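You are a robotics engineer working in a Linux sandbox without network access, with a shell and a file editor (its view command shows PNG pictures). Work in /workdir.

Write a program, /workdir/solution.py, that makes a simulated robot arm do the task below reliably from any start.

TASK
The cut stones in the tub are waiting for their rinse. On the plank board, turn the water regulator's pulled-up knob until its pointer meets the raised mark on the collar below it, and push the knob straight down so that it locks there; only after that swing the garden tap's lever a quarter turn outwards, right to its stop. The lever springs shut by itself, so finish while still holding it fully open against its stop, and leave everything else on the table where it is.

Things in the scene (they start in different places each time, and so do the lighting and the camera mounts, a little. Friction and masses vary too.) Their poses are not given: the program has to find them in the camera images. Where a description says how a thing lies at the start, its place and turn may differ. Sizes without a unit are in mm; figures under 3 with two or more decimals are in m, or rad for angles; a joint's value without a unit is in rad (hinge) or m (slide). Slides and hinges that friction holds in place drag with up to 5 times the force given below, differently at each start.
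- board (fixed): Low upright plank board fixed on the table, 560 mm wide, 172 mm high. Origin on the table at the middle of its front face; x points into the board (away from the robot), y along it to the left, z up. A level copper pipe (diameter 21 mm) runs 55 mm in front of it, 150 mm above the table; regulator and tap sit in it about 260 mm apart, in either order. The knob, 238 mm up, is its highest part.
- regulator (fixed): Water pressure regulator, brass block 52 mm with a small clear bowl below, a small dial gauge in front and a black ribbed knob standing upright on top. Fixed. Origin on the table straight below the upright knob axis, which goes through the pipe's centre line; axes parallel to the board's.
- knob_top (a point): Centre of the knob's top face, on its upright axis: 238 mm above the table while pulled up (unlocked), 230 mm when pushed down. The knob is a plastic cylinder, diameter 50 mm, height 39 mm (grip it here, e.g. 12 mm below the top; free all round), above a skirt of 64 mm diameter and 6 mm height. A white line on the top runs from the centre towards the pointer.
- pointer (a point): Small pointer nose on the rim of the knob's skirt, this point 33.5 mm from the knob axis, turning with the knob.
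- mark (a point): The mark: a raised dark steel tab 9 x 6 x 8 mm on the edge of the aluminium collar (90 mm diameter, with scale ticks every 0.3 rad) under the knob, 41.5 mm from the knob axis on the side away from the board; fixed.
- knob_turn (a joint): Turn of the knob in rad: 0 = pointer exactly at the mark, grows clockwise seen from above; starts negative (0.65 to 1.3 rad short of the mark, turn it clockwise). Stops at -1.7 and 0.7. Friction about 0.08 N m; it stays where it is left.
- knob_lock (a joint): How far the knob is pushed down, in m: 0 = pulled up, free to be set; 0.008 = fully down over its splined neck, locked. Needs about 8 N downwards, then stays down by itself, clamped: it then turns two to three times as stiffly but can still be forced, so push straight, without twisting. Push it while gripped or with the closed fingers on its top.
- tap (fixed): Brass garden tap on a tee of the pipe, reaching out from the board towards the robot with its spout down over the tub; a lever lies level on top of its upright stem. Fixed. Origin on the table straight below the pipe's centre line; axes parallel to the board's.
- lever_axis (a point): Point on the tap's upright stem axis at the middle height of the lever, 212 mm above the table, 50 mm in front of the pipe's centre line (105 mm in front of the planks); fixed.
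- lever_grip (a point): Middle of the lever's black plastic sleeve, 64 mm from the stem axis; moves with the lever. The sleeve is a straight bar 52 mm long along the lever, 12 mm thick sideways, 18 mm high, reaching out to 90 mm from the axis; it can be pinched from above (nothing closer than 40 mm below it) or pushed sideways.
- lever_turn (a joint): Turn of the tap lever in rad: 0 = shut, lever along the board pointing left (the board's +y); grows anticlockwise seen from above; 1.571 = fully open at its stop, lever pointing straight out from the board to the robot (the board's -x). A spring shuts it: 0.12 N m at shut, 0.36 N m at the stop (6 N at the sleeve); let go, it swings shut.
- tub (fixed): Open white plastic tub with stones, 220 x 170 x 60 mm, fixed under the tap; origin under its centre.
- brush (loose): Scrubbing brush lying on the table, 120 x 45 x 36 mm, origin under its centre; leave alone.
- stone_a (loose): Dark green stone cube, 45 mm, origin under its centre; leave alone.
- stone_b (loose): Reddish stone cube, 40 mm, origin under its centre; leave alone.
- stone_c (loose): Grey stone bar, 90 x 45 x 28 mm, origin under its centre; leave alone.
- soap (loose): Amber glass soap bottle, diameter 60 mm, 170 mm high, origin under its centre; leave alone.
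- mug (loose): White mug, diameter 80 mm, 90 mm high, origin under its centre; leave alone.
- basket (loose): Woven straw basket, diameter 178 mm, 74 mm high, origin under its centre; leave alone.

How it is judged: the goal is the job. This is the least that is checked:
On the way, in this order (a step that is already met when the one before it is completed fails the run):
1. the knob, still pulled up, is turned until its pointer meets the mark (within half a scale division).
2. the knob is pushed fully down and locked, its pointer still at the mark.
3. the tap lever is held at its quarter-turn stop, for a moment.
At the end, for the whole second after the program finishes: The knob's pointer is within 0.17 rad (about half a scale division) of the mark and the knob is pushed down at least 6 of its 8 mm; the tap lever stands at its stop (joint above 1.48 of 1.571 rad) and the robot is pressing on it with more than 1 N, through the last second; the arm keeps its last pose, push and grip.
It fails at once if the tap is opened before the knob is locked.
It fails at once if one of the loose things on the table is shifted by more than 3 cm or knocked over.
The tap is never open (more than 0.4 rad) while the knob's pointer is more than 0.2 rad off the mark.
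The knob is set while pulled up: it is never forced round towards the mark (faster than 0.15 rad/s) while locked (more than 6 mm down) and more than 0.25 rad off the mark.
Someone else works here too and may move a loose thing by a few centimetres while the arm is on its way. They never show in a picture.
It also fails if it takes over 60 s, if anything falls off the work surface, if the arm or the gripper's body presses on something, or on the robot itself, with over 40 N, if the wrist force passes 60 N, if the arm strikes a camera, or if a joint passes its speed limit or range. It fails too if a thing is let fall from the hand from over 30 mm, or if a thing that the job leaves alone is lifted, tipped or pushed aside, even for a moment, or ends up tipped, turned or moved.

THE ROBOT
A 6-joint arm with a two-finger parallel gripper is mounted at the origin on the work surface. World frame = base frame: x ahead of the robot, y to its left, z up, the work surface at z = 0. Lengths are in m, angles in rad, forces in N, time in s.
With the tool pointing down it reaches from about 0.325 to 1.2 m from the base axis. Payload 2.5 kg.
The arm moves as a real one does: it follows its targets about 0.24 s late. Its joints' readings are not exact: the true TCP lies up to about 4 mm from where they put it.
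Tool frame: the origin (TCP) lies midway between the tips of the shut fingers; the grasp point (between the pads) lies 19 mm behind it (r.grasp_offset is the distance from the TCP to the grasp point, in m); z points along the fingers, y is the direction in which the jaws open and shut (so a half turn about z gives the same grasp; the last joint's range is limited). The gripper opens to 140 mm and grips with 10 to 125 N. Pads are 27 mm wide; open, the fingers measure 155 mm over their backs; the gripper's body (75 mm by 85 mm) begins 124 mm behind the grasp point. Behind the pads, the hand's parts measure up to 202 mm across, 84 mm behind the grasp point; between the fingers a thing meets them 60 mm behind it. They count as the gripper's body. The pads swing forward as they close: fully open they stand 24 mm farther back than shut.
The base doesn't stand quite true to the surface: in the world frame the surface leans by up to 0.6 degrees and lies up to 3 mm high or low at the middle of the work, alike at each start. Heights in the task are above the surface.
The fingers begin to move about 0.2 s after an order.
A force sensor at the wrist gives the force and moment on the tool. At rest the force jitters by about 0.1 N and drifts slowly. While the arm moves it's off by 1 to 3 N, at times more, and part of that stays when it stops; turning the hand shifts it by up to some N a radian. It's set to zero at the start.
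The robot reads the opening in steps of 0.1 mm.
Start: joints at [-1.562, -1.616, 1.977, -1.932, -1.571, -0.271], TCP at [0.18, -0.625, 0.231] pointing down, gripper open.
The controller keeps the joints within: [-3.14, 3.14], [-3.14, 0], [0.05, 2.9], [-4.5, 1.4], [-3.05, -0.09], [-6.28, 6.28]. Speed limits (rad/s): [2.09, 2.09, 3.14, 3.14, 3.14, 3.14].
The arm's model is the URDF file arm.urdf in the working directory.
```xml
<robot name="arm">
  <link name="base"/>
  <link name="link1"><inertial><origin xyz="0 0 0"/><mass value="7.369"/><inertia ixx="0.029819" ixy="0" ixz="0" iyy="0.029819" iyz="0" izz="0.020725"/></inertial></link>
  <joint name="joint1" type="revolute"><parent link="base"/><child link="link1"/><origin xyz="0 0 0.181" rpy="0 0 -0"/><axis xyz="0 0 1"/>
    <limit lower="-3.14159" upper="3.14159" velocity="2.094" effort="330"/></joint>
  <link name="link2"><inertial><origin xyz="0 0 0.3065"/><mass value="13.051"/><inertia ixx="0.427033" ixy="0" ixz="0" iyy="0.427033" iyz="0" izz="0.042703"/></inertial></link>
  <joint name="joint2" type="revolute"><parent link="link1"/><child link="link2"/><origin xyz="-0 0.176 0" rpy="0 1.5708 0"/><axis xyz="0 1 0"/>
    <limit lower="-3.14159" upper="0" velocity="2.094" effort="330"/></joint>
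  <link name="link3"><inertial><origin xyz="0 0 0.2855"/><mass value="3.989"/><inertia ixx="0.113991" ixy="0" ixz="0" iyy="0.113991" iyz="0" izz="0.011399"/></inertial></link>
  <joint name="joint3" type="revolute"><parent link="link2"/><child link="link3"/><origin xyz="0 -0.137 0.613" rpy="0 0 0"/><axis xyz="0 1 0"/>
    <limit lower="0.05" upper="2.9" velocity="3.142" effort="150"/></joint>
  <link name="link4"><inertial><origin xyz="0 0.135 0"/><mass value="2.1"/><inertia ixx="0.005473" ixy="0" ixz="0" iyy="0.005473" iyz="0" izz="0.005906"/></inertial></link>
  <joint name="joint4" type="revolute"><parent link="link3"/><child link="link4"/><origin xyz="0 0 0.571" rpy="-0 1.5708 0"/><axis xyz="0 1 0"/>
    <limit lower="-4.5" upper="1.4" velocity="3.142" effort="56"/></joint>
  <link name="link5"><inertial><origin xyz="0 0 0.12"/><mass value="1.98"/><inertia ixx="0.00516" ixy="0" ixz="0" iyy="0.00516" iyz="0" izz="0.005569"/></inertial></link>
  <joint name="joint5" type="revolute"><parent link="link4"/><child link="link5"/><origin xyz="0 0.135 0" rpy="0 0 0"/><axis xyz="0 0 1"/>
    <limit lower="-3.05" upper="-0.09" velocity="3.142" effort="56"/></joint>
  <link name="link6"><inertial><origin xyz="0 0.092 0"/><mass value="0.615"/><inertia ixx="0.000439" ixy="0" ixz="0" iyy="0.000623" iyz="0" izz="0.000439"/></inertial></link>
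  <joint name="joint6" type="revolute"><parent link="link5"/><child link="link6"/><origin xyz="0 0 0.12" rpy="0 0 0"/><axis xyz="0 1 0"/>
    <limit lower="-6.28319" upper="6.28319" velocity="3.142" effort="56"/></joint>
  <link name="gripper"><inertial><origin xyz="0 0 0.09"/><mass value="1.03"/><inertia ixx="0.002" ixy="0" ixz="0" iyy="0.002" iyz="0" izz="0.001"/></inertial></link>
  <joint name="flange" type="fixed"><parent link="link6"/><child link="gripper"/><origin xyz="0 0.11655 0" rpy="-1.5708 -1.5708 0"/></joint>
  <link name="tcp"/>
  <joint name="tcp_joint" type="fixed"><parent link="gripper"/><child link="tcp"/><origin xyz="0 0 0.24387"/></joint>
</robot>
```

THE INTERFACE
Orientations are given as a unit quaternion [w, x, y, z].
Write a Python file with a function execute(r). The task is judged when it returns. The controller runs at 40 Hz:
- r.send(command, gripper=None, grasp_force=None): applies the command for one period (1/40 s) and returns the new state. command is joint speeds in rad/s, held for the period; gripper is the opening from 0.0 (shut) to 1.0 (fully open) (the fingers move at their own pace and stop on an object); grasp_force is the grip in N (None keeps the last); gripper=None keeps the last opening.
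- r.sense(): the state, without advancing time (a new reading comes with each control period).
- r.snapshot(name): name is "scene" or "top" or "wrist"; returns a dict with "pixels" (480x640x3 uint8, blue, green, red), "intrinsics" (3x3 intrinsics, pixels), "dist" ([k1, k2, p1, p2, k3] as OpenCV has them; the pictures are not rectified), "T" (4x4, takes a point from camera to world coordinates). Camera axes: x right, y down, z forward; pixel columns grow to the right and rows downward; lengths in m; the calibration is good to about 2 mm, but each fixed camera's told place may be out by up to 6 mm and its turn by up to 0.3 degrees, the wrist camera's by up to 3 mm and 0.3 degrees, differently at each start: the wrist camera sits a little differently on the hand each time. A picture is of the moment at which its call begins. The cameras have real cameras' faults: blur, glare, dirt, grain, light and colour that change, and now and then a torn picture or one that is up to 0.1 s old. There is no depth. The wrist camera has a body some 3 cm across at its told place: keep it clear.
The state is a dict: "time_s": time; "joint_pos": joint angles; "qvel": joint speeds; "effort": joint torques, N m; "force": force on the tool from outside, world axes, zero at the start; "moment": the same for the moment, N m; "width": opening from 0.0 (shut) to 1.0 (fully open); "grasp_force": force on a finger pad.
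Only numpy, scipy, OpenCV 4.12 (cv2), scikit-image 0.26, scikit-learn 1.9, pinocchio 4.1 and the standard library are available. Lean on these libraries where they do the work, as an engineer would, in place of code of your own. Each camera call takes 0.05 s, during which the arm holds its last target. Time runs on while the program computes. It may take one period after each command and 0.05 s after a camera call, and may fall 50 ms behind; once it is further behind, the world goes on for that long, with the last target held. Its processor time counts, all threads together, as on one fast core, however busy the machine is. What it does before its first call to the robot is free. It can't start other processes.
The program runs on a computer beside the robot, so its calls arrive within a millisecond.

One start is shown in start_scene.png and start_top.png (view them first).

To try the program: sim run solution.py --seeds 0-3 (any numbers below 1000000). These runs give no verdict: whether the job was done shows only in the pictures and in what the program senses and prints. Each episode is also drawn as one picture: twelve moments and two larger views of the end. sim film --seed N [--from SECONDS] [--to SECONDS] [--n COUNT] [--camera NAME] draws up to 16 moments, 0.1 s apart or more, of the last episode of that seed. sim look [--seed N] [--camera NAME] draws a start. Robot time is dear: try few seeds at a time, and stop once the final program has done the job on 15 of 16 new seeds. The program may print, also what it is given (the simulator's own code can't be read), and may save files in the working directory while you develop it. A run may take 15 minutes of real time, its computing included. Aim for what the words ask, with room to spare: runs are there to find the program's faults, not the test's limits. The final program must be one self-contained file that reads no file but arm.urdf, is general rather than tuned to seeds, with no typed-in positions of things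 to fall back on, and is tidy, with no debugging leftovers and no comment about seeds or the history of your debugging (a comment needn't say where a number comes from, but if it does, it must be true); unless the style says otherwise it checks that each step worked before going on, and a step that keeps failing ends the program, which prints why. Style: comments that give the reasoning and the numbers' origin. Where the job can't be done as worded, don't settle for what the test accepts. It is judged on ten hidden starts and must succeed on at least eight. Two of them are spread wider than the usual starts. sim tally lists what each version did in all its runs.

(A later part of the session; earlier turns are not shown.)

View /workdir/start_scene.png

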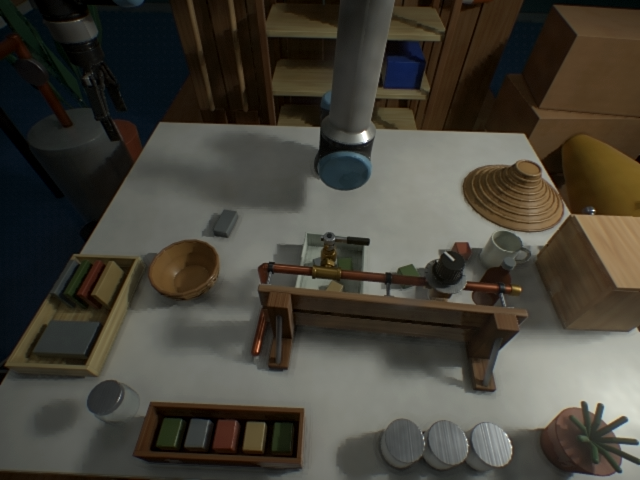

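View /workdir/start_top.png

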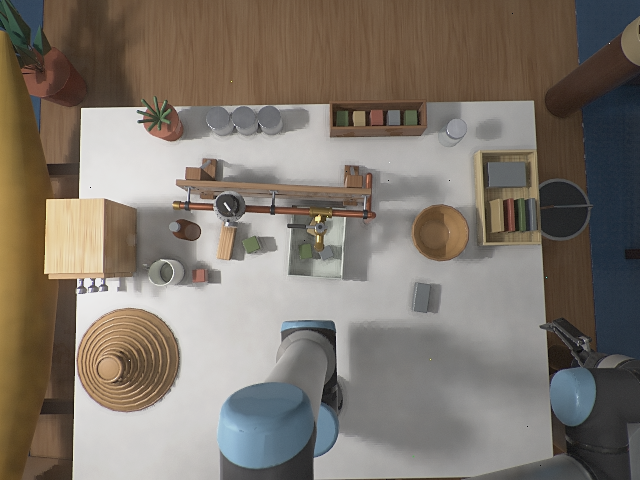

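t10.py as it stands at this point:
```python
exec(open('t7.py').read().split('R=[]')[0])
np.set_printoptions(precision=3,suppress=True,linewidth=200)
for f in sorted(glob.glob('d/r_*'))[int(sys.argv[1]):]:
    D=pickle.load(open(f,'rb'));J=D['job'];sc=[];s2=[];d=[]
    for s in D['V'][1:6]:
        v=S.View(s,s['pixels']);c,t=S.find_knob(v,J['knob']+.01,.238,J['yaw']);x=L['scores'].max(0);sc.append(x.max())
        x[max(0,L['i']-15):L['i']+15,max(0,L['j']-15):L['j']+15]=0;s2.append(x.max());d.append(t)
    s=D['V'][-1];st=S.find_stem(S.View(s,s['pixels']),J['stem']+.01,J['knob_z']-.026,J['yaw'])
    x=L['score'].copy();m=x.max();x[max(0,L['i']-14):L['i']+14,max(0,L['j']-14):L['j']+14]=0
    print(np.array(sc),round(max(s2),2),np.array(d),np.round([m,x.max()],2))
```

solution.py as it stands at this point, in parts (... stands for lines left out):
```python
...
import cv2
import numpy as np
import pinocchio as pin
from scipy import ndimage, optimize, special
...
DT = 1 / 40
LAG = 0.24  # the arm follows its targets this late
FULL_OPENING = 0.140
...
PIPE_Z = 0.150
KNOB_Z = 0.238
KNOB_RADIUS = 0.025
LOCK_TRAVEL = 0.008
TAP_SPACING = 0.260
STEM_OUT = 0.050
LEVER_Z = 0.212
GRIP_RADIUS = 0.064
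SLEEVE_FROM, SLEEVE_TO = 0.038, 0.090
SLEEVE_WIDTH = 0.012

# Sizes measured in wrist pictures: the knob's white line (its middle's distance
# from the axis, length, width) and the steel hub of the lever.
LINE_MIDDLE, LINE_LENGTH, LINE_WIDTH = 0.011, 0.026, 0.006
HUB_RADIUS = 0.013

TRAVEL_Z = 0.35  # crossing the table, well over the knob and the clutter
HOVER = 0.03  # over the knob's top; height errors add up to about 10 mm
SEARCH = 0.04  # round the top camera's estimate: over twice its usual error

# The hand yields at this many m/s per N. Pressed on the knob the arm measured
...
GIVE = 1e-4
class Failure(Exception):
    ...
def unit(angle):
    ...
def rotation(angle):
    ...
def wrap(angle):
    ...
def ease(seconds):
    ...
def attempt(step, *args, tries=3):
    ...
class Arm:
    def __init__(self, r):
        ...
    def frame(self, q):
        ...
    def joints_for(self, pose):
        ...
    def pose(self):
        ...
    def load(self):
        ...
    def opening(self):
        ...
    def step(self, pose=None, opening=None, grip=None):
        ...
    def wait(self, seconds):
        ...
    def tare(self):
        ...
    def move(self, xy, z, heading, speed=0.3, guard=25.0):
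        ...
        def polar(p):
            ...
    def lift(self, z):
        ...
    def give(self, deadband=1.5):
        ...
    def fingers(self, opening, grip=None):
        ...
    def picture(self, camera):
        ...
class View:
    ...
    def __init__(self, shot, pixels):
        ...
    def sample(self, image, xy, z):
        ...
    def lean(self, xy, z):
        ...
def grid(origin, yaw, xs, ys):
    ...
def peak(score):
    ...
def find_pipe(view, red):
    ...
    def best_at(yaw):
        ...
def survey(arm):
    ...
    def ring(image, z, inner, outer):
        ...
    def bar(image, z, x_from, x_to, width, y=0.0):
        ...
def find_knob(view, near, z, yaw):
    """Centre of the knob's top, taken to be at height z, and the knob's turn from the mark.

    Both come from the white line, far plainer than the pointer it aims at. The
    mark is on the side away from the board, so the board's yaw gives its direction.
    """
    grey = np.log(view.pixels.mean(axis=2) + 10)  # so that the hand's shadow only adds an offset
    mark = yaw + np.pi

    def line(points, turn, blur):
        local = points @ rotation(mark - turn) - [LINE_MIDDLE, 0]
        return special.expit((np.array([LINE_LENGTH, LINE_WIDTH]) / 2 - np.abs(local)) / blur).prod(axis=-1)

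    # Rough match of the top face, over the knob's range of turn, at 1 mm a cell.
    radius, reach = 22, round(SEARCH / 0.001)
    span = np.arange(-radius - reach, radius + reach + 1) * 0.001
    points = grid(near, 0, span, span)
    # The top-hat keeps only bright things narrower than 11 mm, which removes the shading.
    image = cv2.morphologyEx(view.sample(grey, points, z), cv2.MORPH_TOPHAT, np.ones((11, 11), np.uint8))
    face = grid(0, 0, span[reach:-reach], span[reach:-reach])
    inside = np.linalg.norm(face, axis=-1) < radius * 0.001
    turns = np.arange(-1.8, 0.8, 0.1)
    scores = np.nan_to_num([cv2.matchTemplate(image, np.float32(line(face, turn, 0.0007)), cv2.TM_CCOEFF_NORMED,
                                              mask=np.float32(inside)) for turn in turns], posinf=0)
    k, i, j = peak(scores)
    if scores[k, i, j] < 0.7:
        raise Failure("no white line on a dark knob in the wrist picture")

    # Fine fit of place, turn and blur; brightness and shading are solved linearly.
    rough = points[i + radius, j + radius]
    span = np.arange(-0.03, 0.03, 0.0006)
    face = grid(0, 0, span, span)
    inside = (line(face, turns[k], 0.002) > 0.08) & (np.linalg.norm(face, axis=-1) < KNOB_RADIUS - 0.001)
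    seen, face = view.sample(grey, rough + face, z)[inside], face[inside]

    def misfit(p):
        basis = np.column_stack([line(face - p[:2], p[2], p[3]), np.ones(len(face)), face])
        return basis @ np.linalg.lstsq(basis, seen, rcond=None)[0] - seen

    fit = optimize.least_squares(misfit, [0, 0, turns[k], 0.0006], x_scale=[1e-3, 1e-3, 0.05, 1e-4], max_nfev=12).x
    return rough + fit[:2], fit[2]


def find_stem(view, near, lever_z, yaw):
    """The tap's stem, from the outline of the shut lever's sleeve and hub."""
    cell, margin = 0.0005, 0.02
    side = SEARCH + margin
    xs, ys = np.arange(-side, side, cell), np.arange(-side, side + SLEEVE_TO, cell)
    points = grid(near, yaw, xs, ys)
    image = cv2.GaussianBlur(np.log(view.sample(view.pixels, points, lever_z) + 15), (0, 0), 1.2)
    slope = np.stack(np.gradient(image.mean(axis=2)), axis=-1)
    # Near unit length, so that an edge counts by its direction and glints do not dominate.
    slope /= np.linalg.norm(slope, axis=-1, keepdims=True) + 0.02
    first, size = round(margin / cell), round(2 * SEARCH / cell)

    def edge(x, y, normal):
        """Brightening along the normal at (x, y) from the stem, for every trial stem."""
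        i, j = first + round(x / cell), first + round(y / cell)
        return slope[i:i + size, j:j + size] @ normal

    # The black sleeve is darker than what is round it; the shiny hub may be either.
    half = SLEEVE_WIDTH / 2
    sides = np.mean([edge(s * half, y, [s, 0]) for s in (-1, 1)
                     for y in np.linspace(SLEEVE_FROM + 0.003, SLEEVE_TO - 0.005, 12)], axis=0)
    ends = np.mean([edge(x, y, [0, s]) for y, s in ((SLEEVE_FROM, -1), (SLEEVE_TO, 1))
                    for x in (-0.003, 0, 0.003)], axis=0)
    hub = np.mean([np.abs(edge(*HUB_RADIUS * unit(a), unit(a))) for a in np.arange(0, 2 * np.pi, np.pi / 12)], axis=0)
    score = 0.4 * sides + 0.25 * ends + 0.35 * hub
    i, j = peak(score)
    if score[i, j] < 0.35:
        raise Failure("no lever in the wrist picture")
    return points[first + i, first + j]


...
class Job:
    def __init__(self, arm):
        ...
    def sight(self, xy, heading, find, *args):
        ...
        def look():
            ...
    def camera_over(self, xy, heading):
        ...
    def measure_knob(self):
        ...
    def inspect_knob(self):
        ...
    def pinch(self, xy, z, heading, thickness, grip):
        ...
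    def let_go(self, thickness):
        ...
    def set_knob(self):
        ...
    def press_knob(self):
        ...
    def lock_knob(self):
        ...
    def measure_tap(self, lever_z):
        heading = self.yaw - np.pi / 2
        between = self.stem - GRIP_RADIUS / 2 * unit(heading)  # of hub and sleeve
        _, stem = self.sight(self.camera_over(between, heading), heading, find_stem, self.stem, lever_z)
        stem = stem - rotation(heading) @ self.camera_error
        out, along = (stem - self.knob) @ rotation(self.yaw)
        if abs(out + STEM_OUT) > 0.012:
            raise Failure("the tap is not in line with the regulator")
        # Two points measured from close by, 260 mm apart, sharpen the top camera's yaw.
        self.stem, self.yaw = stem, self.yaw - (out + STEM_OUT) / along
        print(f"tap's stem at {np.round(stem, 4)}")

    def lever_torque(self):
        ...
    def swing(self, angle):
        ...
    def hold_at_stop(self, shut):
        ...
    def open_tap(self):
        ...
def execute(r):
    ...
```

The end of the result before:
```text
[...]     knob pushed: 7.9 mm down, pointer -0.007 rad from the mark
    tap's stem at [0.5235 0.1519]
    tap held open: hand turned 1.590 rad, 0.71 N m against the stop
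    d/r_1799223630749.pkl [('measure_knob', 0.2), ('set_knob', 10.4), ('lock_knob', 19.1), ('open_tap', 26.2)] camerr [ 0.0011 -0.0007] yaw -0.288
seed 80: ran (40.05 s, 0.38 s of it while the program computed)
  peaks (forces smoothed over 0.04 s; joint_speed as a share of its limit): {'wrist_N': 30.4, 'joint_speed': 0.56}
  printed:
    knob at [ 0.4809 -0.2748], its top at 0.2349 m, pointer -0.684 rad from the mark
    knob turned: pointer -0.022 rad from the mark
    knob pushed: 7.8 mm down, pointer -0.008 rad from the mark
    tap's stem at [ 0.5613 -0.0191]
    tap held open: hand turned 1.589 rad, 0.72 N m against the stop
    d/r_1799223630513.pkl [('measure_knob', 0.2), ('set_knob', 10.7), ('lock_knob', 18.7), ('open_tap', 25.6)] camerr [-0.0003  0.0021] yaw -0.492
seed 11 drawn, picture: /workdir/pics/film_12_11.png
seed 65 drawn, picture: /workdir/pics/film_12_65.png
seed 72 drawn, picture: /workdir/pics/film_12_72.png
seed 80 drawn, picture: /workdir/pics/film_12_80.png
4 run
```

```bash
cd /workdir; python3 t10.py 5; python3 - <<'E'
s=open('solution.py').read()
def rep(a,b):
    global s
    assert s.count(a)==1,a
    s=s.replace(a,b)
rep("HUB_RADIUS = 0.013","HUB_RADIUS, NUT_RADIUS = 0.013, 0.006")
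rep("and the steel hub of the lever.","and the lever's steel hub with its dark nut.")
rep("    # The black sleeve is darker than what is round it; the shiny hub may be either.","    # Sleeve and nut are darker than what is round them; the shiny hub may be darker or lighter.")
rep('''    hub = np.mean([np.abs(edge(*HUB_RADIUS * unit(a), unit(a))) for a in np.arange(0, 2 * np.pi, np.pi / 12)], axis=0)
    score = 0.4 * sides + 0.25 * ends + 0.35 * hub
''','''    around = [unit(a) for a in np.arange(0, 2 * np.pi, np.pi / 12)]
    hub = np.mean([np.abs(edge(*HUB_RADIUS * out, out)) for out in around], axis=0)
    nut = np.mean([edge(*NUT_RADIUS * out, out) for out in around], axis=0)
    score = 0.3 * sides + 0.2 * ends + 0.3 * hub + 0.2 * nut
''')
rep("scores[k, i, j] < 0.7:","scores[k, i, j] < 0.85:")
rep("if score[i, j] < 0.35:","if score[i, j] < 0.4:")
open('solution.py','w').write(s)
E
echo; python3 t10.py 0; python3 t7.py | tail -9
```

```text
[0.99  0.983 0.986 0.991 0.988] 0.83 [-1.107 -1.116 -1.101 -0.005 -0.004] [0.72 0.49]
[0.989 0.989 0.989 0.973 0.968] 0.84 [-0.693 -0.696 -0.691 -0.028 -0.015] [0.71 0.48]
[0.987 0.988 0.976 0.976 0.975] 0.8 [-0.833 -0.834 -0.834 -0.005  0.   ] [0.71 0.46]
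[0.99  0.994 0.977 0.988 0.981] 0.77 [-1.113 -1.117 -1.112  0.004  0.001] [0.7 0.4]

[0.989 0.988 0.983 0.99  0.988] 0.84 [-0.954 -0.956 -0.954 -0.016 -0.006] [0.47 0.41]
[0.992 0.986 0.975 0.99  0.992] 0.78 [-0.69  -0.689 -0.671 -0.02  -0.014] [0.72 0.35]
[0.989 0.994 0.988 0.979 0.978] 0.78 [-0.796 -0.793 -0.789 -0.01  -0.016] [0.66 0.41]
[0.991 0.984 0.985 0.962 0.963] 0.76 [-1.083 -1.082 -1.079 -0.003 -0.005] [0.65 0.37]
[0.988 0.983 0.973 0.98  0.967] 0.8 [-0.838 -0.837 -0.834  0.003  0.008] [0.7  0.37]
[0.99  0.983 0.986 0.991 0.988] 0.83 [-1.107 -1.116 -1.101 -0.005 -0.004] [0.7  0.37]
[0.989 0.989 0.989 0.973 0.968] 0.84 [-0.693 -0.696 -0.691 -0.028 -0.015] [0.7  0.41]
[0.987 0.988 0.976 0.976 0.975] 0.8 [-0.833 -0.834 -0.834 -0.005  0.   ] [0.69 0.36]
[0.99  0.994 0.977 0.988 0.981] 0.77 [-1.113 -1.117 -1.112  0.004  0.001] [0.64 0.35]
[0.989 0.988 0.983 0.99  0.988] 0.4720185853187866 0.4353292042040682 [0.528 1.103]
[0.992 0.986 0.975 0.99  0.992] 0.7184268979589508 0.47874920470228677 [-0.313 -0.511]
[0.989 0.994 0.988 0.979 0.978] 0.6603204987860026 0.4261815186336369 [-0.513 -0.437]
[0.991 0.984 0.985 0.962 0.963] 0.6466916868116015 0.44335454365368315 [ 0.261 -0.629]
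[0.988 0.983 0.973 0.98  0.967] 0.7045255338231962 0.474022871815903 [-0.206 -0.634]
[0.99  0.983 0.986 0.991 0.988] 0.7005714994293564 0.441498367205561 [ 0.208 -0.268]
[0.989 0.989 0.989 0.973 0.968] 0.7036032248628233 0.43954881131426904 [-0.432 -0.491]
[0.987 0.988 0.976 0.976 0.975] 0.6923125313934215 0.4994571379905336 [-0.447  0.023]
[0.99  0.994 0.977 0.988 0.981] 0.6408739744707457 0.4754755309759503 [ 0.374 -0.271]
```

```bash
cd /workdir; cat > t11.py <<'E'
exec(open('t7.py').read().split('R=[]')[0])
o=[]
for f in sorted(glob.glob('d/r_*')):
    D=pickle.load(open(f,'rb'));J=D['job']
    s=D['V'][-1];st=S.find_stem(S.View(s,s['pixels']),J['stem'],J['knob_z']-.026,J['yaw'])
    i,j=L['i'],L['j'];x=L['score'].copy();m=x.max();x[max(0,i-14):i+14,max(0,j-14):j+14]=0;a,b=S.peak(x)
    print([round(float(L[k][i,j]),2) for k in('sides','ends','hub','nut')],(a-i)/2,(b-j)/2,[round(float(L[k][a,b]),2) for k in('sides','ends','hub','nut')])
    o.append(np.uint8(np.exp(L['image'])*1.3-20))
cv2.imwrite('m.png',np.vstack([np.hstack(o[i:i+3]) for i in (0,3,6)]))
E
python3 t11.py
```

View /workdir/m.png

```text
[0.4, 0.69, 0.53, 0.28] 36.5 36.0 [0.69, 0.11, 0.29, 0.42]
[0.82, 0.7, 0.64, 0.71] 0.0 -8.5 [0.69, -0.06, 0.37, 0.24]
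[0.75, 0.67, 0.6, 0.63] 0.0 7.0 [0.71, 0.02, 0.48, -0.14]
[0.77, 0.69, 0.47, 0.68] 0.0 7.5 [0.71, -0.03, 0.52, 0.02]
[0.76, 0.74, 0.63, 0.7] 0.0 -8.5 [0.64, 0.07, 0.36, 0.26]
[0.82, 0.77, 0.58, 0.62] 1.0 7.0 [0.74, 0.02, 0.52, -0.06]
[0.79, 0.76, 0.58, 0.69] 0.5 7.0 [0.75, -0.04, 0.53, 0.17]
[0.78, 0.73, 0.58, 0.7] 0.0 -8.5 [0.61, 0.03, 0.36, 0.31]
[0.79, 0.76, 0.55, 0.45] 38.0 36.5 [0.56, 0.25, 0.25, 0.3]
```

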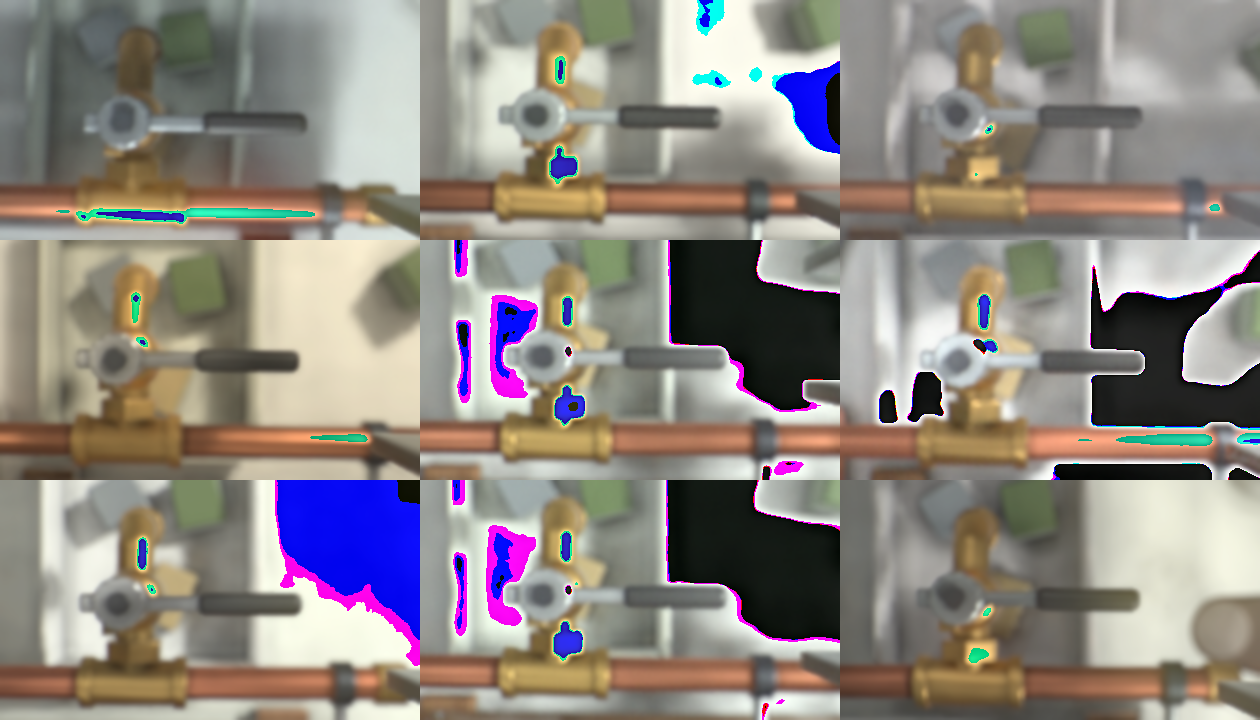

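```bash
cd /workdir; python3 - <<'E'
s=open('solution.py').read()
def rep(a,b):
    global s
    assert s.count(a)==1,a
    s=s.replace(a,b)
rep('''    side = SEARCH + margin
    xs, ys = np.arange(-side, side, cell), np.arange(-side, side + SLEEVE_TO, cell)
''','''    across = 0.015  # the guess is in line with the knob, so only the place along the pipe is vague
    xs = np.arange(-across - margin, across + margin, cell)
    ys = np.arange(-SEARCH - margin, SEARCH + margin + SLEEVE_TO, cell)
''')
rep("first, size = round(margin / cell), round(2 * SEARCH / cell)","first, rows, columns = (round(length / cell) for length in (margin, 2 * across, 2 * SEARCH))")
rep("slope[i:i + size, j:j + size]","slope[i:i + rows, j:j + columns]")
rep("if score[i, j] < 0.4:","if score[i, j] < 0.35:")
rep('''        between = self.stem - GRIP_RADIUS / 2 * unit(heading)  # of hub and sleeve
        _, stem = self.sight(self.camera_over(between, heading), heading, find_stem, self.stem, lever_z)
''','''        _, along = (self.stem - self.knob) @ rotation(self.yaw)
        guess = self.knob + rotation(self.yaw) @ [-STEM_OUT, along]
        between = guess - GRIP_RADIUS / 2 * unit(heading)  # hub and sleeve
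        _, stem = self.sight(self.camera_over(between, heading), heading, find_stem, guess, lever_z)
''')
open('solution.py','w').write(s)
E
sed -i "s/J\['stem'\]+.01/J['stem']+.004/" t10.py; python3 t10.py 0;  cat solution.py devtail.py > dev.py;  sim run dev.py --seeds 1000-1003
```

```bash
cd /workdir; cat solution.py
```

```text
[0.989 0.988 0.983 0.99  0.988] 0.84 [-0.954 -0.956 -0.954 -0.016 -0.006] [0.47 0.31]
[0.992 0.986 0.975 0.99  0.992] 0.78 [-0.69  -0.689 -0.671 -0.02  -0.014] [0.72 0.36]
[0.989 0.994 0.988 0.979 0.978] 0.78 [-0.796 -0.793 -0.789 -0.01  -0.016] [0.66 0.34]
[0.991 0.984 0.985 0.962 0.963] 0.76 [-1.083 -1.082 -1.079 -0.003 -0.005] [0.64 0.37]
[0.988 0.983 0.973 0.98  0.967] 0.8 [-0.838 -0.837 -0.834  0.003  0.008] [0.7  0.37]
[0.99  0.983 0.986 0.991 0.988] 0.83 [-1.107 -1.116 -1.101 -0.005 -0.004] [0.7  0.38]
[0.989 0.989 0.989 0.973 0.968] 0.84 [-0.693 -0.696 -0.691 -0.028 -0.015] [0.7  0.41]
[0.987 0.988 0.976 0.976 0.975] 0.8 [-0.833 -0.834 -0.834 -0.005  0.   ] [0.69 0.36]
[0.99  0.994 0.977 0.988 0.981] 0.77 [-1.113 -1.117 -1.112  0.004  0.001] [0.64 0.31]
seed 1000: ran (39.51 s, 0.36 s of it while the program computed)
  peaks (forces smoothed over 0.04 s; joint_speed as a share of its limit): {'wrist_N': 30.93, 'joint_speed': 0.57}
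  printed:
    knob at [ 0.5303 -0.0116], its top at 0.2342 m, pointer -0.678 rad from the mark
    knob turned: pointer -0.017 rad from the mark
    knob pushed: 7.8 mm down, pointer -0.004 rad from the mark
    tap's stem at [0.5348 0.2272]
    tap held open: hand turned 1.585 rad, 0.72 N m against the stop
    d/r_1799223767373.pkl [('measure_knob', 0.2), ('set_knob', 10.4), ('lock_knob', 18.4), ('open_tap', 25.3)] camerr [-0.0001 -0.0005] yaw -0.23
seed 1001: ran (39.06 s, 0.38 s of it while the program computed)
  peaks (forces smoothed over 0.04 s; joint_speed as a share of its limit): {'wrist_N': 31.14, 'joint_speed': 0.57}
  printed:
    knob at [ 0.5563 -0.2129], its top at 0.2325 m, pointer -0.768 rad from the mark
    knob turned: pointer -0.022 rad from the mark
    knob pushed: 8.1 mm down, pointer -0.017 rad from the mark
    tap's stem at [0.4982 0.0464]
    tap held open: hand turned 1.583 rad, 0.70 N m against the stop
    d/r_1799223766505.pkl [('measure_knob', 0.2), ('set_knob', 10.1), ('lock_knob', 18.2), ('open_tap', 24.9)] camerr [-0.0025 -0.0021] yaw 0.031
seed 1002: ran (39.89 s, 0.37 s of it while the program computed)
  peaks (forces smoothed over 0.04 s; joint_speed as a share of its limit): {'wrist_N': 29.59, 'joint_speed': 0.57}
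  printed:
    knob at [0.5136 0.1461], its top at 0.2366 m, pointer -1.013 rad from the mark
    knob turned: pointer -0.011 rad from the mark
    knob pushed: 7.6 mm down, pointer -0.010 rad from the mark
    tap's stem at [ 0.4512 -0.1184]
    tap held open: hand turned 1.579 rad, 0.71 N m against the stop
    d/r_1799223766561.pkl [('measure_knob', 0.2), ('set_knob', 10.6), ('lock_knob', 19.1), ('open_tap', 26.5)] camerr [-0.0012 -0.0005] yaw -0.047
seed 1003: ran (38.48 s, 0.31 s of it while the program computed)
  peaks (forces smoothed over 0.04 s; joint_speed as a share of its limit): {'wrist_N': 29.15, 'joint_speed': 0.57}
  printed:
    knob at [ 0.56   -0.1817], its top at 0.2323 m, pointer -0.648 rad from the mark
    knob turned: pointer -0.020 rad from the mark
    knob pushed: 7.6 mm down, pointer -0.011 rad from the mark
    tap's stem at [0.4734 0.0687]
    tap held open: hand turned 1.581 rad, 0.75 N m against the stop
    d/r_1799223766410.pkl [('measure_knob', 0.2), ('set_knob', 9.9), ('lock_knob', 17.8), ('open_tap', 24.4)] camerr [-0.0023 -0.0002] yaw 0.143
seed 1000 drawn, picture: /workdir/pics/film_16_1000.png
seed 1001 drawn, picture: /workdir/pics/film_16_1001.png
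seed 1002 drawn, picture: /workdir/pics/film_16_1002.png
seed 1003 drawn, picture: /workdir/pics/film_16_1003.png
4 run
```

```text
"""Set and lock the regulator's knob, then swing the tap open and hold it.

The top camera finds the pipe, knob and tap to about a centimetre; the wrist
camera then measures each from close by. Every contact is made under force
feedback. The hand points down throughout, so a pose is [x, y, z, heading],
the heading being that of the tool's x axis (the side the wrist camera is on).
"""
import cv2
import numpy as np
import pinocchio as pin
from scipy import ndimage, optimize, special

cv2.setNumThreads(1)  # processor time counts over all threads

DT = 1 / 40
LAG = 0.24  # the arm follows its targets this late
FULL_OPENING = 0.140

# Sizes from the task description.
PIPE_Z = 0.150
KNOB_Z = 0.238
KNOB_RADIUS = 0.025
LOCK_TRAVEL = 0.008
TAP_SPACING = 0.260
STEM_OUT = 0.050
LEVER_Z = 0.212
GRIP_RADIUS = 0.064
SLEEVE_FROM, SLEEVE_TO = 0.038, 0.090
SLEEVE_WIDTH = 0.012

# Sizes measured in wrist pictures: the knob's white line (its middle's distance
# from the axis, length, width) and the lever's steel hub with its dark nut.
LINE_MIDDLE, LINE_LENGTH, LINE_WIDTH = 0.011, 0.026, 0.006
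HUB_RADIUS, NUT_RADIUS = 0.013, 0.006

TRAVEL_Z = 0.35  # crossing the table, well over the knob and the clutter
HOVER = 0.03  # over the knob's top; height errors add up to about 10 mm
SEARCH = 0.04  # round the top camera's estimate: over twice its usual error

# The hand yields at this many m/s per N. Pressed on the knob the arm measured
# about 15 N/mm; 15000 * GIVE * LAG = 0.36 keeps the force loop from ringing.
GIVE = 1e-4


class Failure(Exception):
    """A step did not work."""


def unit(angle):
    return np.array([np.cos(angle), np.sin(angle)])


def rotation(angle):
    return np.column_stack([unit(angle), unit(angle + np.pi / 2)])


def wrap(angle):
    return (angle + np.pi) % (2 * np.pi) - np.pi


def ease(seconds):
    """Progress from 0 to 1, one value per period, starting and ending at rest."""
    t = np.linspace(0, 1, int(seconds / DT) + 1)[1:]
    return t * t * (3 - 2 * t)


def attempt(step, *args, tries=3):
    """Run a step until it works; its last failure is passed on."""
    for left in reversed(range(tries)):
        try:
            return step(*args)
        except Failure as why:
            if not left:
                raise
            print(f"trying again: {why}")


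# ---------------------------------------------------------------- the arm

class Arm:
    def __init__(self, r):
        self.r = r
        self.model = pin.buildModelFromUrdf("arm.urdf")
        self.data = self.model.createData()
        self.tcp = self.model.getFrameId("tcp")
        self.state = r.sense()
        self.q = np.array(self.state["joint_pos"])
        start = self.frame(self.q)
        self.target = np.r_[start[:3, 3], np.arctan2(start[1, 0], start[0, 0])]
        self.zero = np.zeros(4)

    def frame(self, q):
        pin.framesForwardKinematics(self.model, self.data, np.asarray(q))
        return self.data.oMf[self.tcp].homogeneous

    def joints_for(self, pose):
        """Newton steps from the present target, which keeps the arm's posture."""
        c, s = unit(pose[3])
        down = np.array([[c, s, 0], [s, -c, 0], [0, 0, -1]])
        q = self.q
        for _ in range(3):
            T = self.frame(q)
            error = np.r_[pose[:3] - T[:3, 3], pin.log3(down @ T[:3, :3].T)]
            J = pin.computeFrameJacobian(self.model, self.data, q, self.tcp, pin.LOCAL_WORLD_ALIGNED)
            q = q + np.linalg.solve(J, error)
        if np.any(q < self.model.lowerPositionLimit + 0.02) or np.any(q > self.model.upperPositionLimit - 0.02):
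            raise Failure(f"pose {np.round(pose, 3)} is out of reach")
        return q

    @property
    def pose(self):
        """Where the joint readings put the hand; it trails the target."""
        T = self.frame(self.state["joint_pos"])
        return np.r_[T[:3, 3], self.target[3] + wrap(np.arctan2(T[1, 0], T[0, 0]) - self.target[3])]

    @property
    def load(self):
        """Force on the hand and moment about its axis, since the last tare."""
        return np.r_[self.state["force"], self.state["moment"][2]] - self.zero

    @property
    def opening(self):
        return self.state["width"] * FULL_OPENING

    def step(self, pose=None, opening=None, grip=None):
        """One control period towards a pose; by default the last target is held."""
        pose = self.target if pose is None else np.array(pose)
        # 1.8 rad/s is under every joint's speed limit.
        speed = np.clip((self.joints_for(pose) - self.q) / DT, -1.8, 1.8)
        self.target, self.q = pose, self.q + speed * DT
        self.state = self.r.send(speed, None if opening is None else opening / FULL_OPENING, grip)

    def wait(self, seconds):
        for _ in range(round(seconds / DT)):
            self.step()

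    def tare(self):
        """Zero the load at rest, since moving and turning the hand shift the sensor."""
        self.wait(0.4)
        loads = []
        for _ in range(6):
            self.step()
            loads.append(self.load)
        self.zero = self.zero + np.mean(loads, axis=0)

    def move(self, xy, z, heading, speed=0.3, guard=25.0):
        """Go to a pose, giving up if the force passes the guard (N).

        The path is even in radius and bearing, so it never cuts close to the base.
        """
        def polar(p):
            return np.r_[np.hypot(p[0], p[1]), np.arctan2(p[1], p[0]), p[2:]]

        goal = np.r_[xy, z, heading]
        # An eased move peaks at 1.5 times its mean speed; the hand turns at up to 1.3 rad/s.
        seconds = 1.5 * max(np.linalg.norm((goal - self.target)[:3]) / speed,
                            abs(heading - self.target[3]) / 1.3, 0.3)
        a, b = polar(self.target), polar(goal)
        for s in ease(seconds):
            radius, bearing, *rest = a + s * (b - a)
            self.step(np.r_[radius * unit(bearing), rest])
            if guard and np.linalg.norm(self.load[:3]) > guard:
                self.step(self.pose)
                raise Failure("the hand met something on its way")

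    def lift(self, z):
        # Unguarded: straight up is free, and a lift may begin under load.
        self.move(self.target[:2], z, self.target[3], speed=0.15, guard=None)

    def give(self, deadband=1.5):
        """This period's shift of the hand that eases forces beyond the sensor's error."""
        force = self.load[:3]
        return np.r_[GIVE * DT * (force - np.clip(force, -deadband, deadband)), 0]

    def fingers(self, opening, grip=None):
        """Work the fingers until they stand still, yielding to what they meet."""
        self.step(opening=opening, grip=grip)
        seen = []
        # At least 0.5 s, as the fingers only start 0.2 s after the order.
        while len(seen) < 3 / DT and (len(seen) < 0.5 / DT or np.ptp(seen[-6:]) > 0.00025):
            self.step(self.target + self.give())
            seen.append(self.opening)

    def picture(self, camera):
        """Median of three pictures at rest, against grain and torn or stale frames."""
        shots = [self.r.snapshot(camera) for _ in range(3)]
        a, b, c = (shot["pixels"] for shot in shots)
        median = np.maximum(np.minimum(a, b), np.minimum(np.maximum(a, b), c))
        self.step()
        return View(shots[-1], median)


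# ---------------------------------------------------------------- seeing

class View:
    """A picture with its calibration."""

    def __init__(self, shot, pixels):
        self.pixels = pixels.astype(np.float32)
        self.T, self.K, self.dist = (np.asarray(shot[k], float) for k in ("T", "intrinsics", "dist"))
        self.eye = self.T[:3, 3]

    def sample(self, image, xy, z):
        """Values of an image of this view at a 2-D array of points in a level plane."""
        # Written out because cv2.projectPoints also builds Jacobians, too slow for whole maps.
        R = self.T[:3, :3]
        p = (xy - self.eye[:2]) @ R[:2] + (z - self.eye[2]) * R[2]
        x, y = p[..., 0] / p[..., 2], p[..., 1] / p[..., 2]
        if self.dist.any():
            k1, k2, p1, p2, k3 = self.dist
            r2 = x * x + y * y
            radial = 1 + r2 * (k1 + r2 * (k2 + r2 * k3))
            x, y = (x * radial + 2 * p1 * x * y + p2 * (r2 + 2 * x * x),
                    y * radial + 2 * p2 * x * y + p1 * (r2 + 2 * y * y))
        u, v = self.K[0, 0] * x + self.K[0, 2], self.K[1, 1] * y + self.K[1, 2]
        return cv2.remap(image, np.float32(u), np.float32(v), cv2.INTER_LINEAR, borderMode=cv2.BORDER_REPLICATE)

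    def lean(self, xy, z):
        """Sideways run of the sight line to a point, per metre of height."""
        return (self.eye[:2] - xy) / (self.eye[2] - z)


def grid(origin, yaw, xs, ys):
    """World points of a grid turned by yaw: rows step along its x, columns along its y."""
    return origin + np.stack(np.meshgrid(xs, ys, indexing="ij"), axis=-1) @ rotation(yaw).T


def peak(score):
    return np.unravel_index(np.argmax(score), score.shape)


def find_pipe(view, red):
    """The board's yaw and a point near the pipe's middle.

    The pipe is a red line half a metre long with less red on both sides. The
    board's top edge, 64 mm behind it, tells it from other long reddish things.
    """
    cell = 0.004
    xs, ys = np.arange(-0.4, 0.4, cell), np.arange(-0.6, 0.6, 3 * cell)
    ahead = np.array([0.65, 0.0])  # the search covers the table in front of the robot

    def best_at(yaw):
        points = grid(ahead, yaw, xs, ys)
        line = cv2.blur(view.sample(red, points, PIPE_Z), (44, 3))
        front, back, board = (np.roll(line, -round(d / cell), axis=0) for d in (-0.02, 0.02, 0.064))
        score = np.minimum(line - front, 1.5 * (line - back)) + 0.5 * np.minimum(board, line)
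        return score.max(), yaw, points[peak(score)]

    rough = max(map(best_at, np.arange(-1.2, 1.2, 0.03)), key=lambda found: found[0])[1]
    score, yaw, middle = max(map(best_at, rough + np.linspace(-0.03, 0.03, 13)), key=lambda found: found[0])
    if score < 0.1:  # real pipes score over 0.2
        raise Failure("no copper pipe in the top picture")
    return yaw, middle


def survey(arm):
    """The board's yaw and rough places of the knob's axis and the tap's stem."""
    view = arm.picture("top")
    # Log colours relative to the (white) table cancel the light's strength and tint.
    logs = np.log(cv2.GaussianBlur(view.pixels, (0, 0), 0.7) + 8)
    b, g, r = cv2.split(logs - np.median(logs[120:360:4, 160:480:4], axis=(0, 1)))
    red, brass, light = np.clip(r - g, 0, 0.5), 2 * g - b - r, (r + g + b) / 3
    yaw, middle = find_pipe(view, red)
    ys = np.arange(-0.26, 0.26, 0.002)
    pipe = grid(middle, yaw, [0], ys)[0]

    def ring(image, z, inner, outer):
        offsets = [radius * unit(a) for radius in np.linspace(inner, outer, 3) for a in np.arange(0, 2 * np.pi, 0.3)]
        return view.sample(image, pipe[:, None] + offsets, z).mean(axis=1)

    def bar(image, z, x_from, x_to, width, y=0.0):
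        """Mean over a rectangle placed relative to each point of the pipe."""
        strip = view.sample(image, grid(middle, yaw, np.linspace(x_from, x_to, 15), ys + y), z)
        return ndimage.uniform_filter1d(strip.mean(axis=0), round(width / 0.002))

    # The knob is a dark disc within the lighter collar, which hides 90 mm of the red pipe.
    knob_score = (ring(light, 0.19, 0.036, 0.042) - ring(light, KNOB_Z, 0.012, 0.023)
                  - 5 * bar(red, 0.18, -0.008, 0.008, 0.09))
    k = np.argmax(knob_score)
    # The tap is a brass tee on the pipe with a brass body in front and the black sleeve to its left.
    sleeve, front, back = (bar(light, LEVER_Z, x - 0.004, x + 0.004, 0.04, GRIP_RADIUS)
                           for x in np.array([0, -0.014, 0.014]) - STEM_OUT)
    tap_score = (bar(brass, PIPE_Z, -0.008, 0.008, 0.06) + bar(brass, PIPE_Z, -0.11, -0.015, 0.02)
                 + 0.3 * (np.minimum(front, back) - sleeve))
    allowed = np.flatnonzero(np.abs(np.abs(ys - ys[k]) - TAP_SPACING) < 0.09)
    t = allowed[np.argmax(tap_score[allowed])]
    # Haze dulls these scores, so no limit is set on them: the wrist camera confirms both finds.
    return yaw, pipe[k], pipe[t] - STEM_OUT * unit(yaw)


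def find_knob(view, near, z, yaw):
    """Centre of the knob's top, taken to be at height z, and the knob's turn from the mark.

    Both come from the white line, far plainer than the pointer it aims at. The
    mark is on the side away from the board, so the board's yaw gives its direction.
    """
    grey = np.log(view.pixels.mean(axis=2) + 10)  # so that the hand's shadow only adds an offset
    mark = yaw + np.pi

    def line(points, turn, blur):
        local = points @ rotation(mark - turn) - [LINE_MIDDLE, 0]
        return special.expit((np.array([LINE_LENGTH, LINE_WIDTH]) / 2 - np.abs(local)) / blur).prod(axis=-1)

    # Rough match of the top face, over the knob's range of turn, at 1 mm a cell.
    radius, reach = 22, round(SEARCH / 0.001)
    span = np.arange(-radius - reach, radius + reach + 1) * 0.001
    points = grid(near, 0, span, span)
    # The top-hat keeps only bright things narrower than 11 mm, which removes the shading.
    image = cv2.morphologyEx(view.sample(grey, points, z), cv2.MORPH_TOPHAT, np.ones((11, 11), np.uint8))
    face = grid(0, 0, span[reach:-reach], span[reach:-reach])
    inside = np.linalg.norm(face, axis=-1) < radius * 0.001
    turns = np.arange(-1.8, 0.8, 0.1)
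    scores = np.nan_to_num([cv2.matchTemplate(image, np.float32(line(face, turn, 0.0007)), cv2.TM_CCOEFF_NORMED,
                                              mask=np.float32(inside)) for turn in turns], posinf=0)
    k, i, j = peak(scores)
    if scores[k, i, j] < 0.85:
        raise Failure("no white line on a dark knob in the wrist picture")

    # Fine fit of place, turn and blur; brightness and shading are solved linearly.
    rough = points[i + radius, j + radius]
    span = np.arange(-0.03, 0.03, 0.0006)
    face = grid(0, 0, span, span)
    inside = (line(face, turns[k], 0.002) > 0.08) & (np.linalg.norm(face, axis=-1) < KNOB_RADIUS - 0.001)
    seen, face = view.sample(grey, rough + face, z)[inside], face[inside]

    def misfit(p):
        basis = np.column_stack([line(face - p[:2], p[2], p[3]), np.ones(len(face)), face])
        return basis @ np.linalg.lstsq(basis, seen, rcond=None)[0] - seen

    fit = optimize.least_squares(misfit, [0, 0, turns[k], 0.0006], x_scale=[1e-3, 1e-3, 0.05, 1e-4], max_nfev=12).x
    return rough + fit[:2], fit[2]


def find_stem(view, near, lever_z, yaw):
    """The tap's stem, from the outline of the shut lever's sleeve and hub."""
    cell, margin = 0.0005, 0.02
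    across = 0.015  # the guess is in line with the knob, so only the place along the pipe is vague
    xs = np.arange(-across - margin, across + margin, cell)
    ys = np.arange(-SEARCH - margin, SEARCH + margin + SLEEVE_TO, cell)
    points = grid(near, yaw, xs, ys)
    image = cv2.GaussianBlur(np.log(view.sample(view.pixels, points, lever_z) + 15), (0, 0), 1.2)
    slope = np.stack(np.gradient(image.mean(axis=2)), axis=-1)
    # Near unit length, so that an edge counts by its direction and glints do not dominate.
    slope /= np.linalg.norm(slope, axis=-1, keepdims=True) + 0.02
    first, rows, columns = (round(length / cell) for length in (margin, 2 * across, 2 * SEARCH))

    def edge(x, y, normal):
        """Brightening along the normal at (x, y) from the stem, for every trial stem."""
        i, j = first + round(x / cell), first + round(y / cell)
        return slope[i:i + rows, j:j + columns] @ normal

    # Sleeve and nut are darker than what is round them; the shiny hub may be darker or lighter.
    half = SLEEVE_WIDTH / 2
    sides = np.mean([edge(s * half, y, [s, 0]) for s in (-1, 1)
                     for y in np.linspace(SLEEVE_FROM + 0.003, SLEEVE_TO - 0.005, 12)], axis=0)
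    ends = np.mean([edge(x, y, [0, s]) for y, s in ((SLEEVE_FROM, -1), (SLEEVE_TO, 1))
                    for x in (-0.003, 0, 0.003)], axis=0)
    around = [unit(a) for a in np.arange(0, 2 * np.pi, np.pi / 12)]
    hub = np.mean([np.abs(edge(*HUB_RADIUS * out, out)) for out in around], axis=0)
    nut = np.mean([edge(*NUT_RADIUS * out, out) for out in around], axis=0)
    score = 0.3 * sides + 0.2 * ends + 0.3 * hub + 0.2 * nut
    i, j = peak(score)
    if score[i, j] < 0.35:
        raise Failure("no lever in the wrist picture")
    return points[first + i, first + j]


# ---------------------------------------------------------------- the job

class Job:
    def __init__(self, arm):
        self.arm = arm
        self.yaw, self.knob, self.stem = attempt(survey, arm)
        self.knob_z = KNOB_Z
        self.turn = self.depth_unlocked = None
        # The wrist camera's told offset from the hand's axis, and the shift that its
        # mounting error puts into measurements; both in axes that turn with the heading.
        self.camera = (arm.r.snapshot("wrist")["T"][:2, 3] - arm.target[:2]) @ rotation(arm.target[3])
        self.camera_error = np.zeros(2)

    def sight(self, xy, heading, find, *args):
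        """Run a finder on a wrist picture taken with the hand over xy; returns (view, found).

        Glare and lens dirt depend on the viewpoint, so further tries are made from aside.
        """
        sides = iter((0, 0.03, -0.03))

        def look():
            self.arm.move(xy + next(sides) * unit(heading + np.pi / 2), self.knob_z + HOVER, heading, speed=0.45)
            self.arm.wait(2 * LAG)
            view = self.arm.picture("wrist")
            return view, find(view, *args, self.yaw)

        return attempt(look)

    def camera_over(self, xy, heading):
        """Where the hand must be for the wrist camera to stand straight over xy."""
        return xy - rotation(heading) @ self.camera

    def measure_knob(self):
        arm, ahead, back = self.arm, self.yaw, self.yaw - np.pi
        arm.lift(TRAVEL_Z)
        arm.move(self.camera_over(self.knob, back), TRAVEL_Z, back, speed=0.5)
        # Seen from straight above, a wrong height does not shift the knob. Half a turn of
        # the hand reverses the camera's mounting error, so the mean is free of that too.
        _, (first, _) = self.sight(self.camera_over(self.knob, back), back, find_knob, self.knob, KNOB_Z)
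        above, (second, _) = self.sight(self.camera_over(first, ahead), ahead, find_knob, first, KNOB_Z)
        centre = (first + second) / 2
        # With the hand over the knob the camera looks aslant: the parallax gives the height.
        aslant, (third, turn) = self.sight(centre, ahead, find_knob, centre, KNOB_Z)
        base = above.lean(second, KNOB_Z) - aslant.lean(third, KNOB_Z)
        rise = (third - second) @ base / (base @ base)
        # The limits are about 1.5 times what the stated errors of camera, arm and table allow.
        if np.linalg.norm(second - centre) > 0.008 or abs(rise) > 0.018:
            raise Failure("the wrist pictures disagree on where the knob is")
        self.knob, self.knob_z, self.turn = centre, KNOB_Z + rise, turn
        self.camera_error = (second - centre) @ rotation(ahead)
        print(f"knob at {np.round(centre, 4)}, its top at {self.knob_z:.4f} m, pointer {turn:+.3f} rad from the mark")

    def inspect_knob(self):
        """Update the knob's turn; returns how far its top lies below the pulled-up height."""
        heading = self.arm.target[3]
        view, (centre, self.turn) = self.sight(self.knob, heading, find_knob, self.knob, self.knob_z)
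        lean = view.lean(centre, self.knob_z)
        return (centre - rotation(heading) @ self.camera_error - self.knob) @ lean / (lean @ lean)

    def pinch(self, xy, z, heading, thickness, grip):
        """Grip a fixed thing from above, lightly at first so that the hand centres on it."""
        arm = self.arm
        arm.step(opening=thickness + 0.03)
        arm.move(xy, self.knob_z + HOVER, heading)
        arm.tare()
        arm.move(xy, z, heading, speed=0.07, guard=8.0)
        arm.tare()
        arm.fingers(0.0, grip=10)
        arm.fingers(0.0, grip=grip)
        if abs(arm.opening - thickness) > 0.006:
            raise Failure(f"the fingers shut to {arm.opening:.4f} m on a thing {thickness} m thick")

    def let_go(self, thickness):
        self.arm.fingers(thickness + 0.03)
        self.arm.lift(self.knob_z + HOVER)

    def set_knob(self):
        arm = self.arm
        try:
            # The fingertips stay 12 mm clear of the skirt. The stiffest knob (0.4 N m)
            # needs 8 N of friction at each pad, which a 30 N grip leaves room for.
            self.pinch(self.knob, self.knob_z - 0.027, self.yaw, 2 * KNOB_RADIUS, grip=30)
            # The turn counts clockwise and the heading anticlockwise, so adding it undoes it.
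            turn, self.turn = self.turn, 0.0
            for share in np.diff(ease(0.5 + 1.5 * abs(turn)), prepend=0):
                arm.step(arm.target + arm.give() + [0, 0, 0, share * turn])
            arm.wait(2 * LAG)
        finally:
            self.let_go(2 * KNOB_RADIUS)
        self.depth_unlocked = self.inspect_knob()
        print(f"knob turned: pointer {self.turn:+.3f} rad from the mark")
        if abs(self.turn) > 0.06:  # a fifth of a scale division
            raise Failure("the pointer is not at the mark")

    def press_knob(self):
        """Push down with the shut fingers on the knob's axis, where they cannot twist it."""
        arm = self.arm
        arm.step(opening=0.0, grip=60)
        arm.tare()
        # 7 mm clears the 3 mm by which the camera's mounting can falsify the height.
        arm.move(self.knob, self.knob_z + 0.007, arm.target[3], speed=0.05, guard=8.0)
        arm.tare()
        touch, drag = None, 0.0
        for _ in range(round(9 / DT)):
            z, force = arm.pose[2], arm.load[2]
            if touch is None and force > 3:
                touch = z
            travel = 0.0 if touch is None else touch - z
            if travel < LOCK_TRAVEL - 0.002:
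                drag = max(drag, force)
            # At the bottom the force climbs well past the sliding drag. 45 N is more than
            # the stiffest knob's 40 N, and safely under the wrist's 60 N.
            if force > 45 or (travel > LOCK_TRAVEL - 0.0005 and force > drag + 12):
                return
            if z < self.knob_z - 2 * LOCK_TRAVEL:
                break
            shift = arm.give()
            shift[2] = -min(0.005, 1.5 * GIVE * (52 - force)) * DT
            arm.step(arm.target + shift)
        raise Failure("the knob's bottom stop was not felt")

    def lock_knob(self):
        try:
            self.press_knob()
        finally:
            self.arm.lift(self.knob_z + HOVER)
            self.arm.step(opening=0.08)  # out of the camera's way
        depth = self.inspect_knob() - self.depth_unlocked
        print(f"knob pushed: {1000 * depth:.1f} mm down, pointer {self.turn:+.3f} rad from the mark")
        if depth < LOCK_TRAVEL - 0.002:
            raise Failure("the knob did not stay down")
        if abs(self.turn) > 0.12:
            raise Failure("the pointer left the mark as the knob was locked")

    def measure_tap(self, lever_z):
        heading = self.yaw - np.pi / 2
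        _, along = (self.stem - self.knob) @ rotation(self.yaw)
        guess = self.knob + rotation(self.yaw) @ [-STEM_OUT, along]
        between = guess - GRIP_RADIUS / 2 * unit(heading)  # hub and sleeve
        _, stem = self.sight(self.camera_over(between, heading), heading, find_stem, guess, lever_z)
        stem = stem - rotation(heading) @ self.camera_error
        out, along = (stem - self.knob) @ rotation(self.yaw)
        if abs(out + STEM_OUT) > 0.012:
            raise Failure("the tap is not in line with the regulator")
        # Two points measured from close by, 260 mm apart, sharpen the top camera's yaw.
        self.stem, self.yaw = stem, self.yaw - (out + STEM_OUT) / along
        print(f"tap's stem at {np.round(stem, 4)}")

    def lever_torque(self):
        """The opening torque that the hand puts on the lever, about the stem."""
        (x, y), (fx, fy, _, mz) = self.arm.pose[:2] - self.stem, self.arm.load
        return y * fx - x * fy - mz

    def swing(self, angle):
        """One period's turn of the hand round the stem, yielding along the lever and in height."""
        arm = self.arm
        if np.linalg.norm(arm.load[:3]) > 35:
            raise Failure("the lever jams")
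        pose, shift = arm.target, arm.give()
        along = unit(pose[3])
        shift[:2] = along * (along @ shift[:2])
        arm.step(np.r_[self.stem + rotation(angle) @ (pose[:2] - self.stem), pose[2], pose[3] + angle] + shift)

    def hold_at_stop(self, shut):
        """Swing the pinched lever to just short of its stop, then feel the rest of the way."""
        arm = self.arm
        for share in np.diff(ease(3.0), prepend=0):
            self.swing(share * (np.pi / 2 - 0.07))
        arm.wait(2 * LAG)
        spring = self.lever_torque()
        held = 0.0
        for _ in range(round(6 / DT)):
            # Aim at 0.7 N m over the spring: 11 N at the sleeve, well above the sensor's error.
            extra = self.lever_torque() - spring
            self.swing(0.05 * (0.7 - extra) * DT)
            held = held + DT if extra > 0.45 else 0.0
            if held > 0.8:
                break
        else:
            raise Failure("the lever's stop was not felt")
        angle = arm.pose[3] - shut
        if abs(angle - np.pi / 2) > 0.07 or abs(arm.opening - SLEEVE_WIDTH) > 0.004:
            raise Failure("the lever is not in the fingers at a quarter turn")
        print(f"tap held open: hand turned {angle:.3f} rad, {extra:.2f} N m against the stop")

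    def open_tap(self):
        lever_z = LEVER_Z + self.knob_z - KNOB_Z
        self.measure_tap(lever_z)
        shut = self.yaw - np.pi / 2
        try:
            # The fingertips reach 5 mm below the sleeve; 25 N outweighs the push on the stop.
            self.pinch(self.stem - GRIP_RADIUS * unit(shut), lever_z - 0.014, shut, SLEEVE_WIDTH, grip=25)
            self.hold_at_stop(shut)
        except Failure:
            self.let_go(SLEEVE_WIDTH)
            raise


def execute(r):
    try:
        job = Job(Arm(r))
        attempt(job.measure_knob, tries=2)
        attempt(job.set_knob)
        attempt(job.lock_knob, tries=2)
        attempt(job.open_tap, tries=2)
    except Failure as why:
        print(f"stopped: {why}")
```

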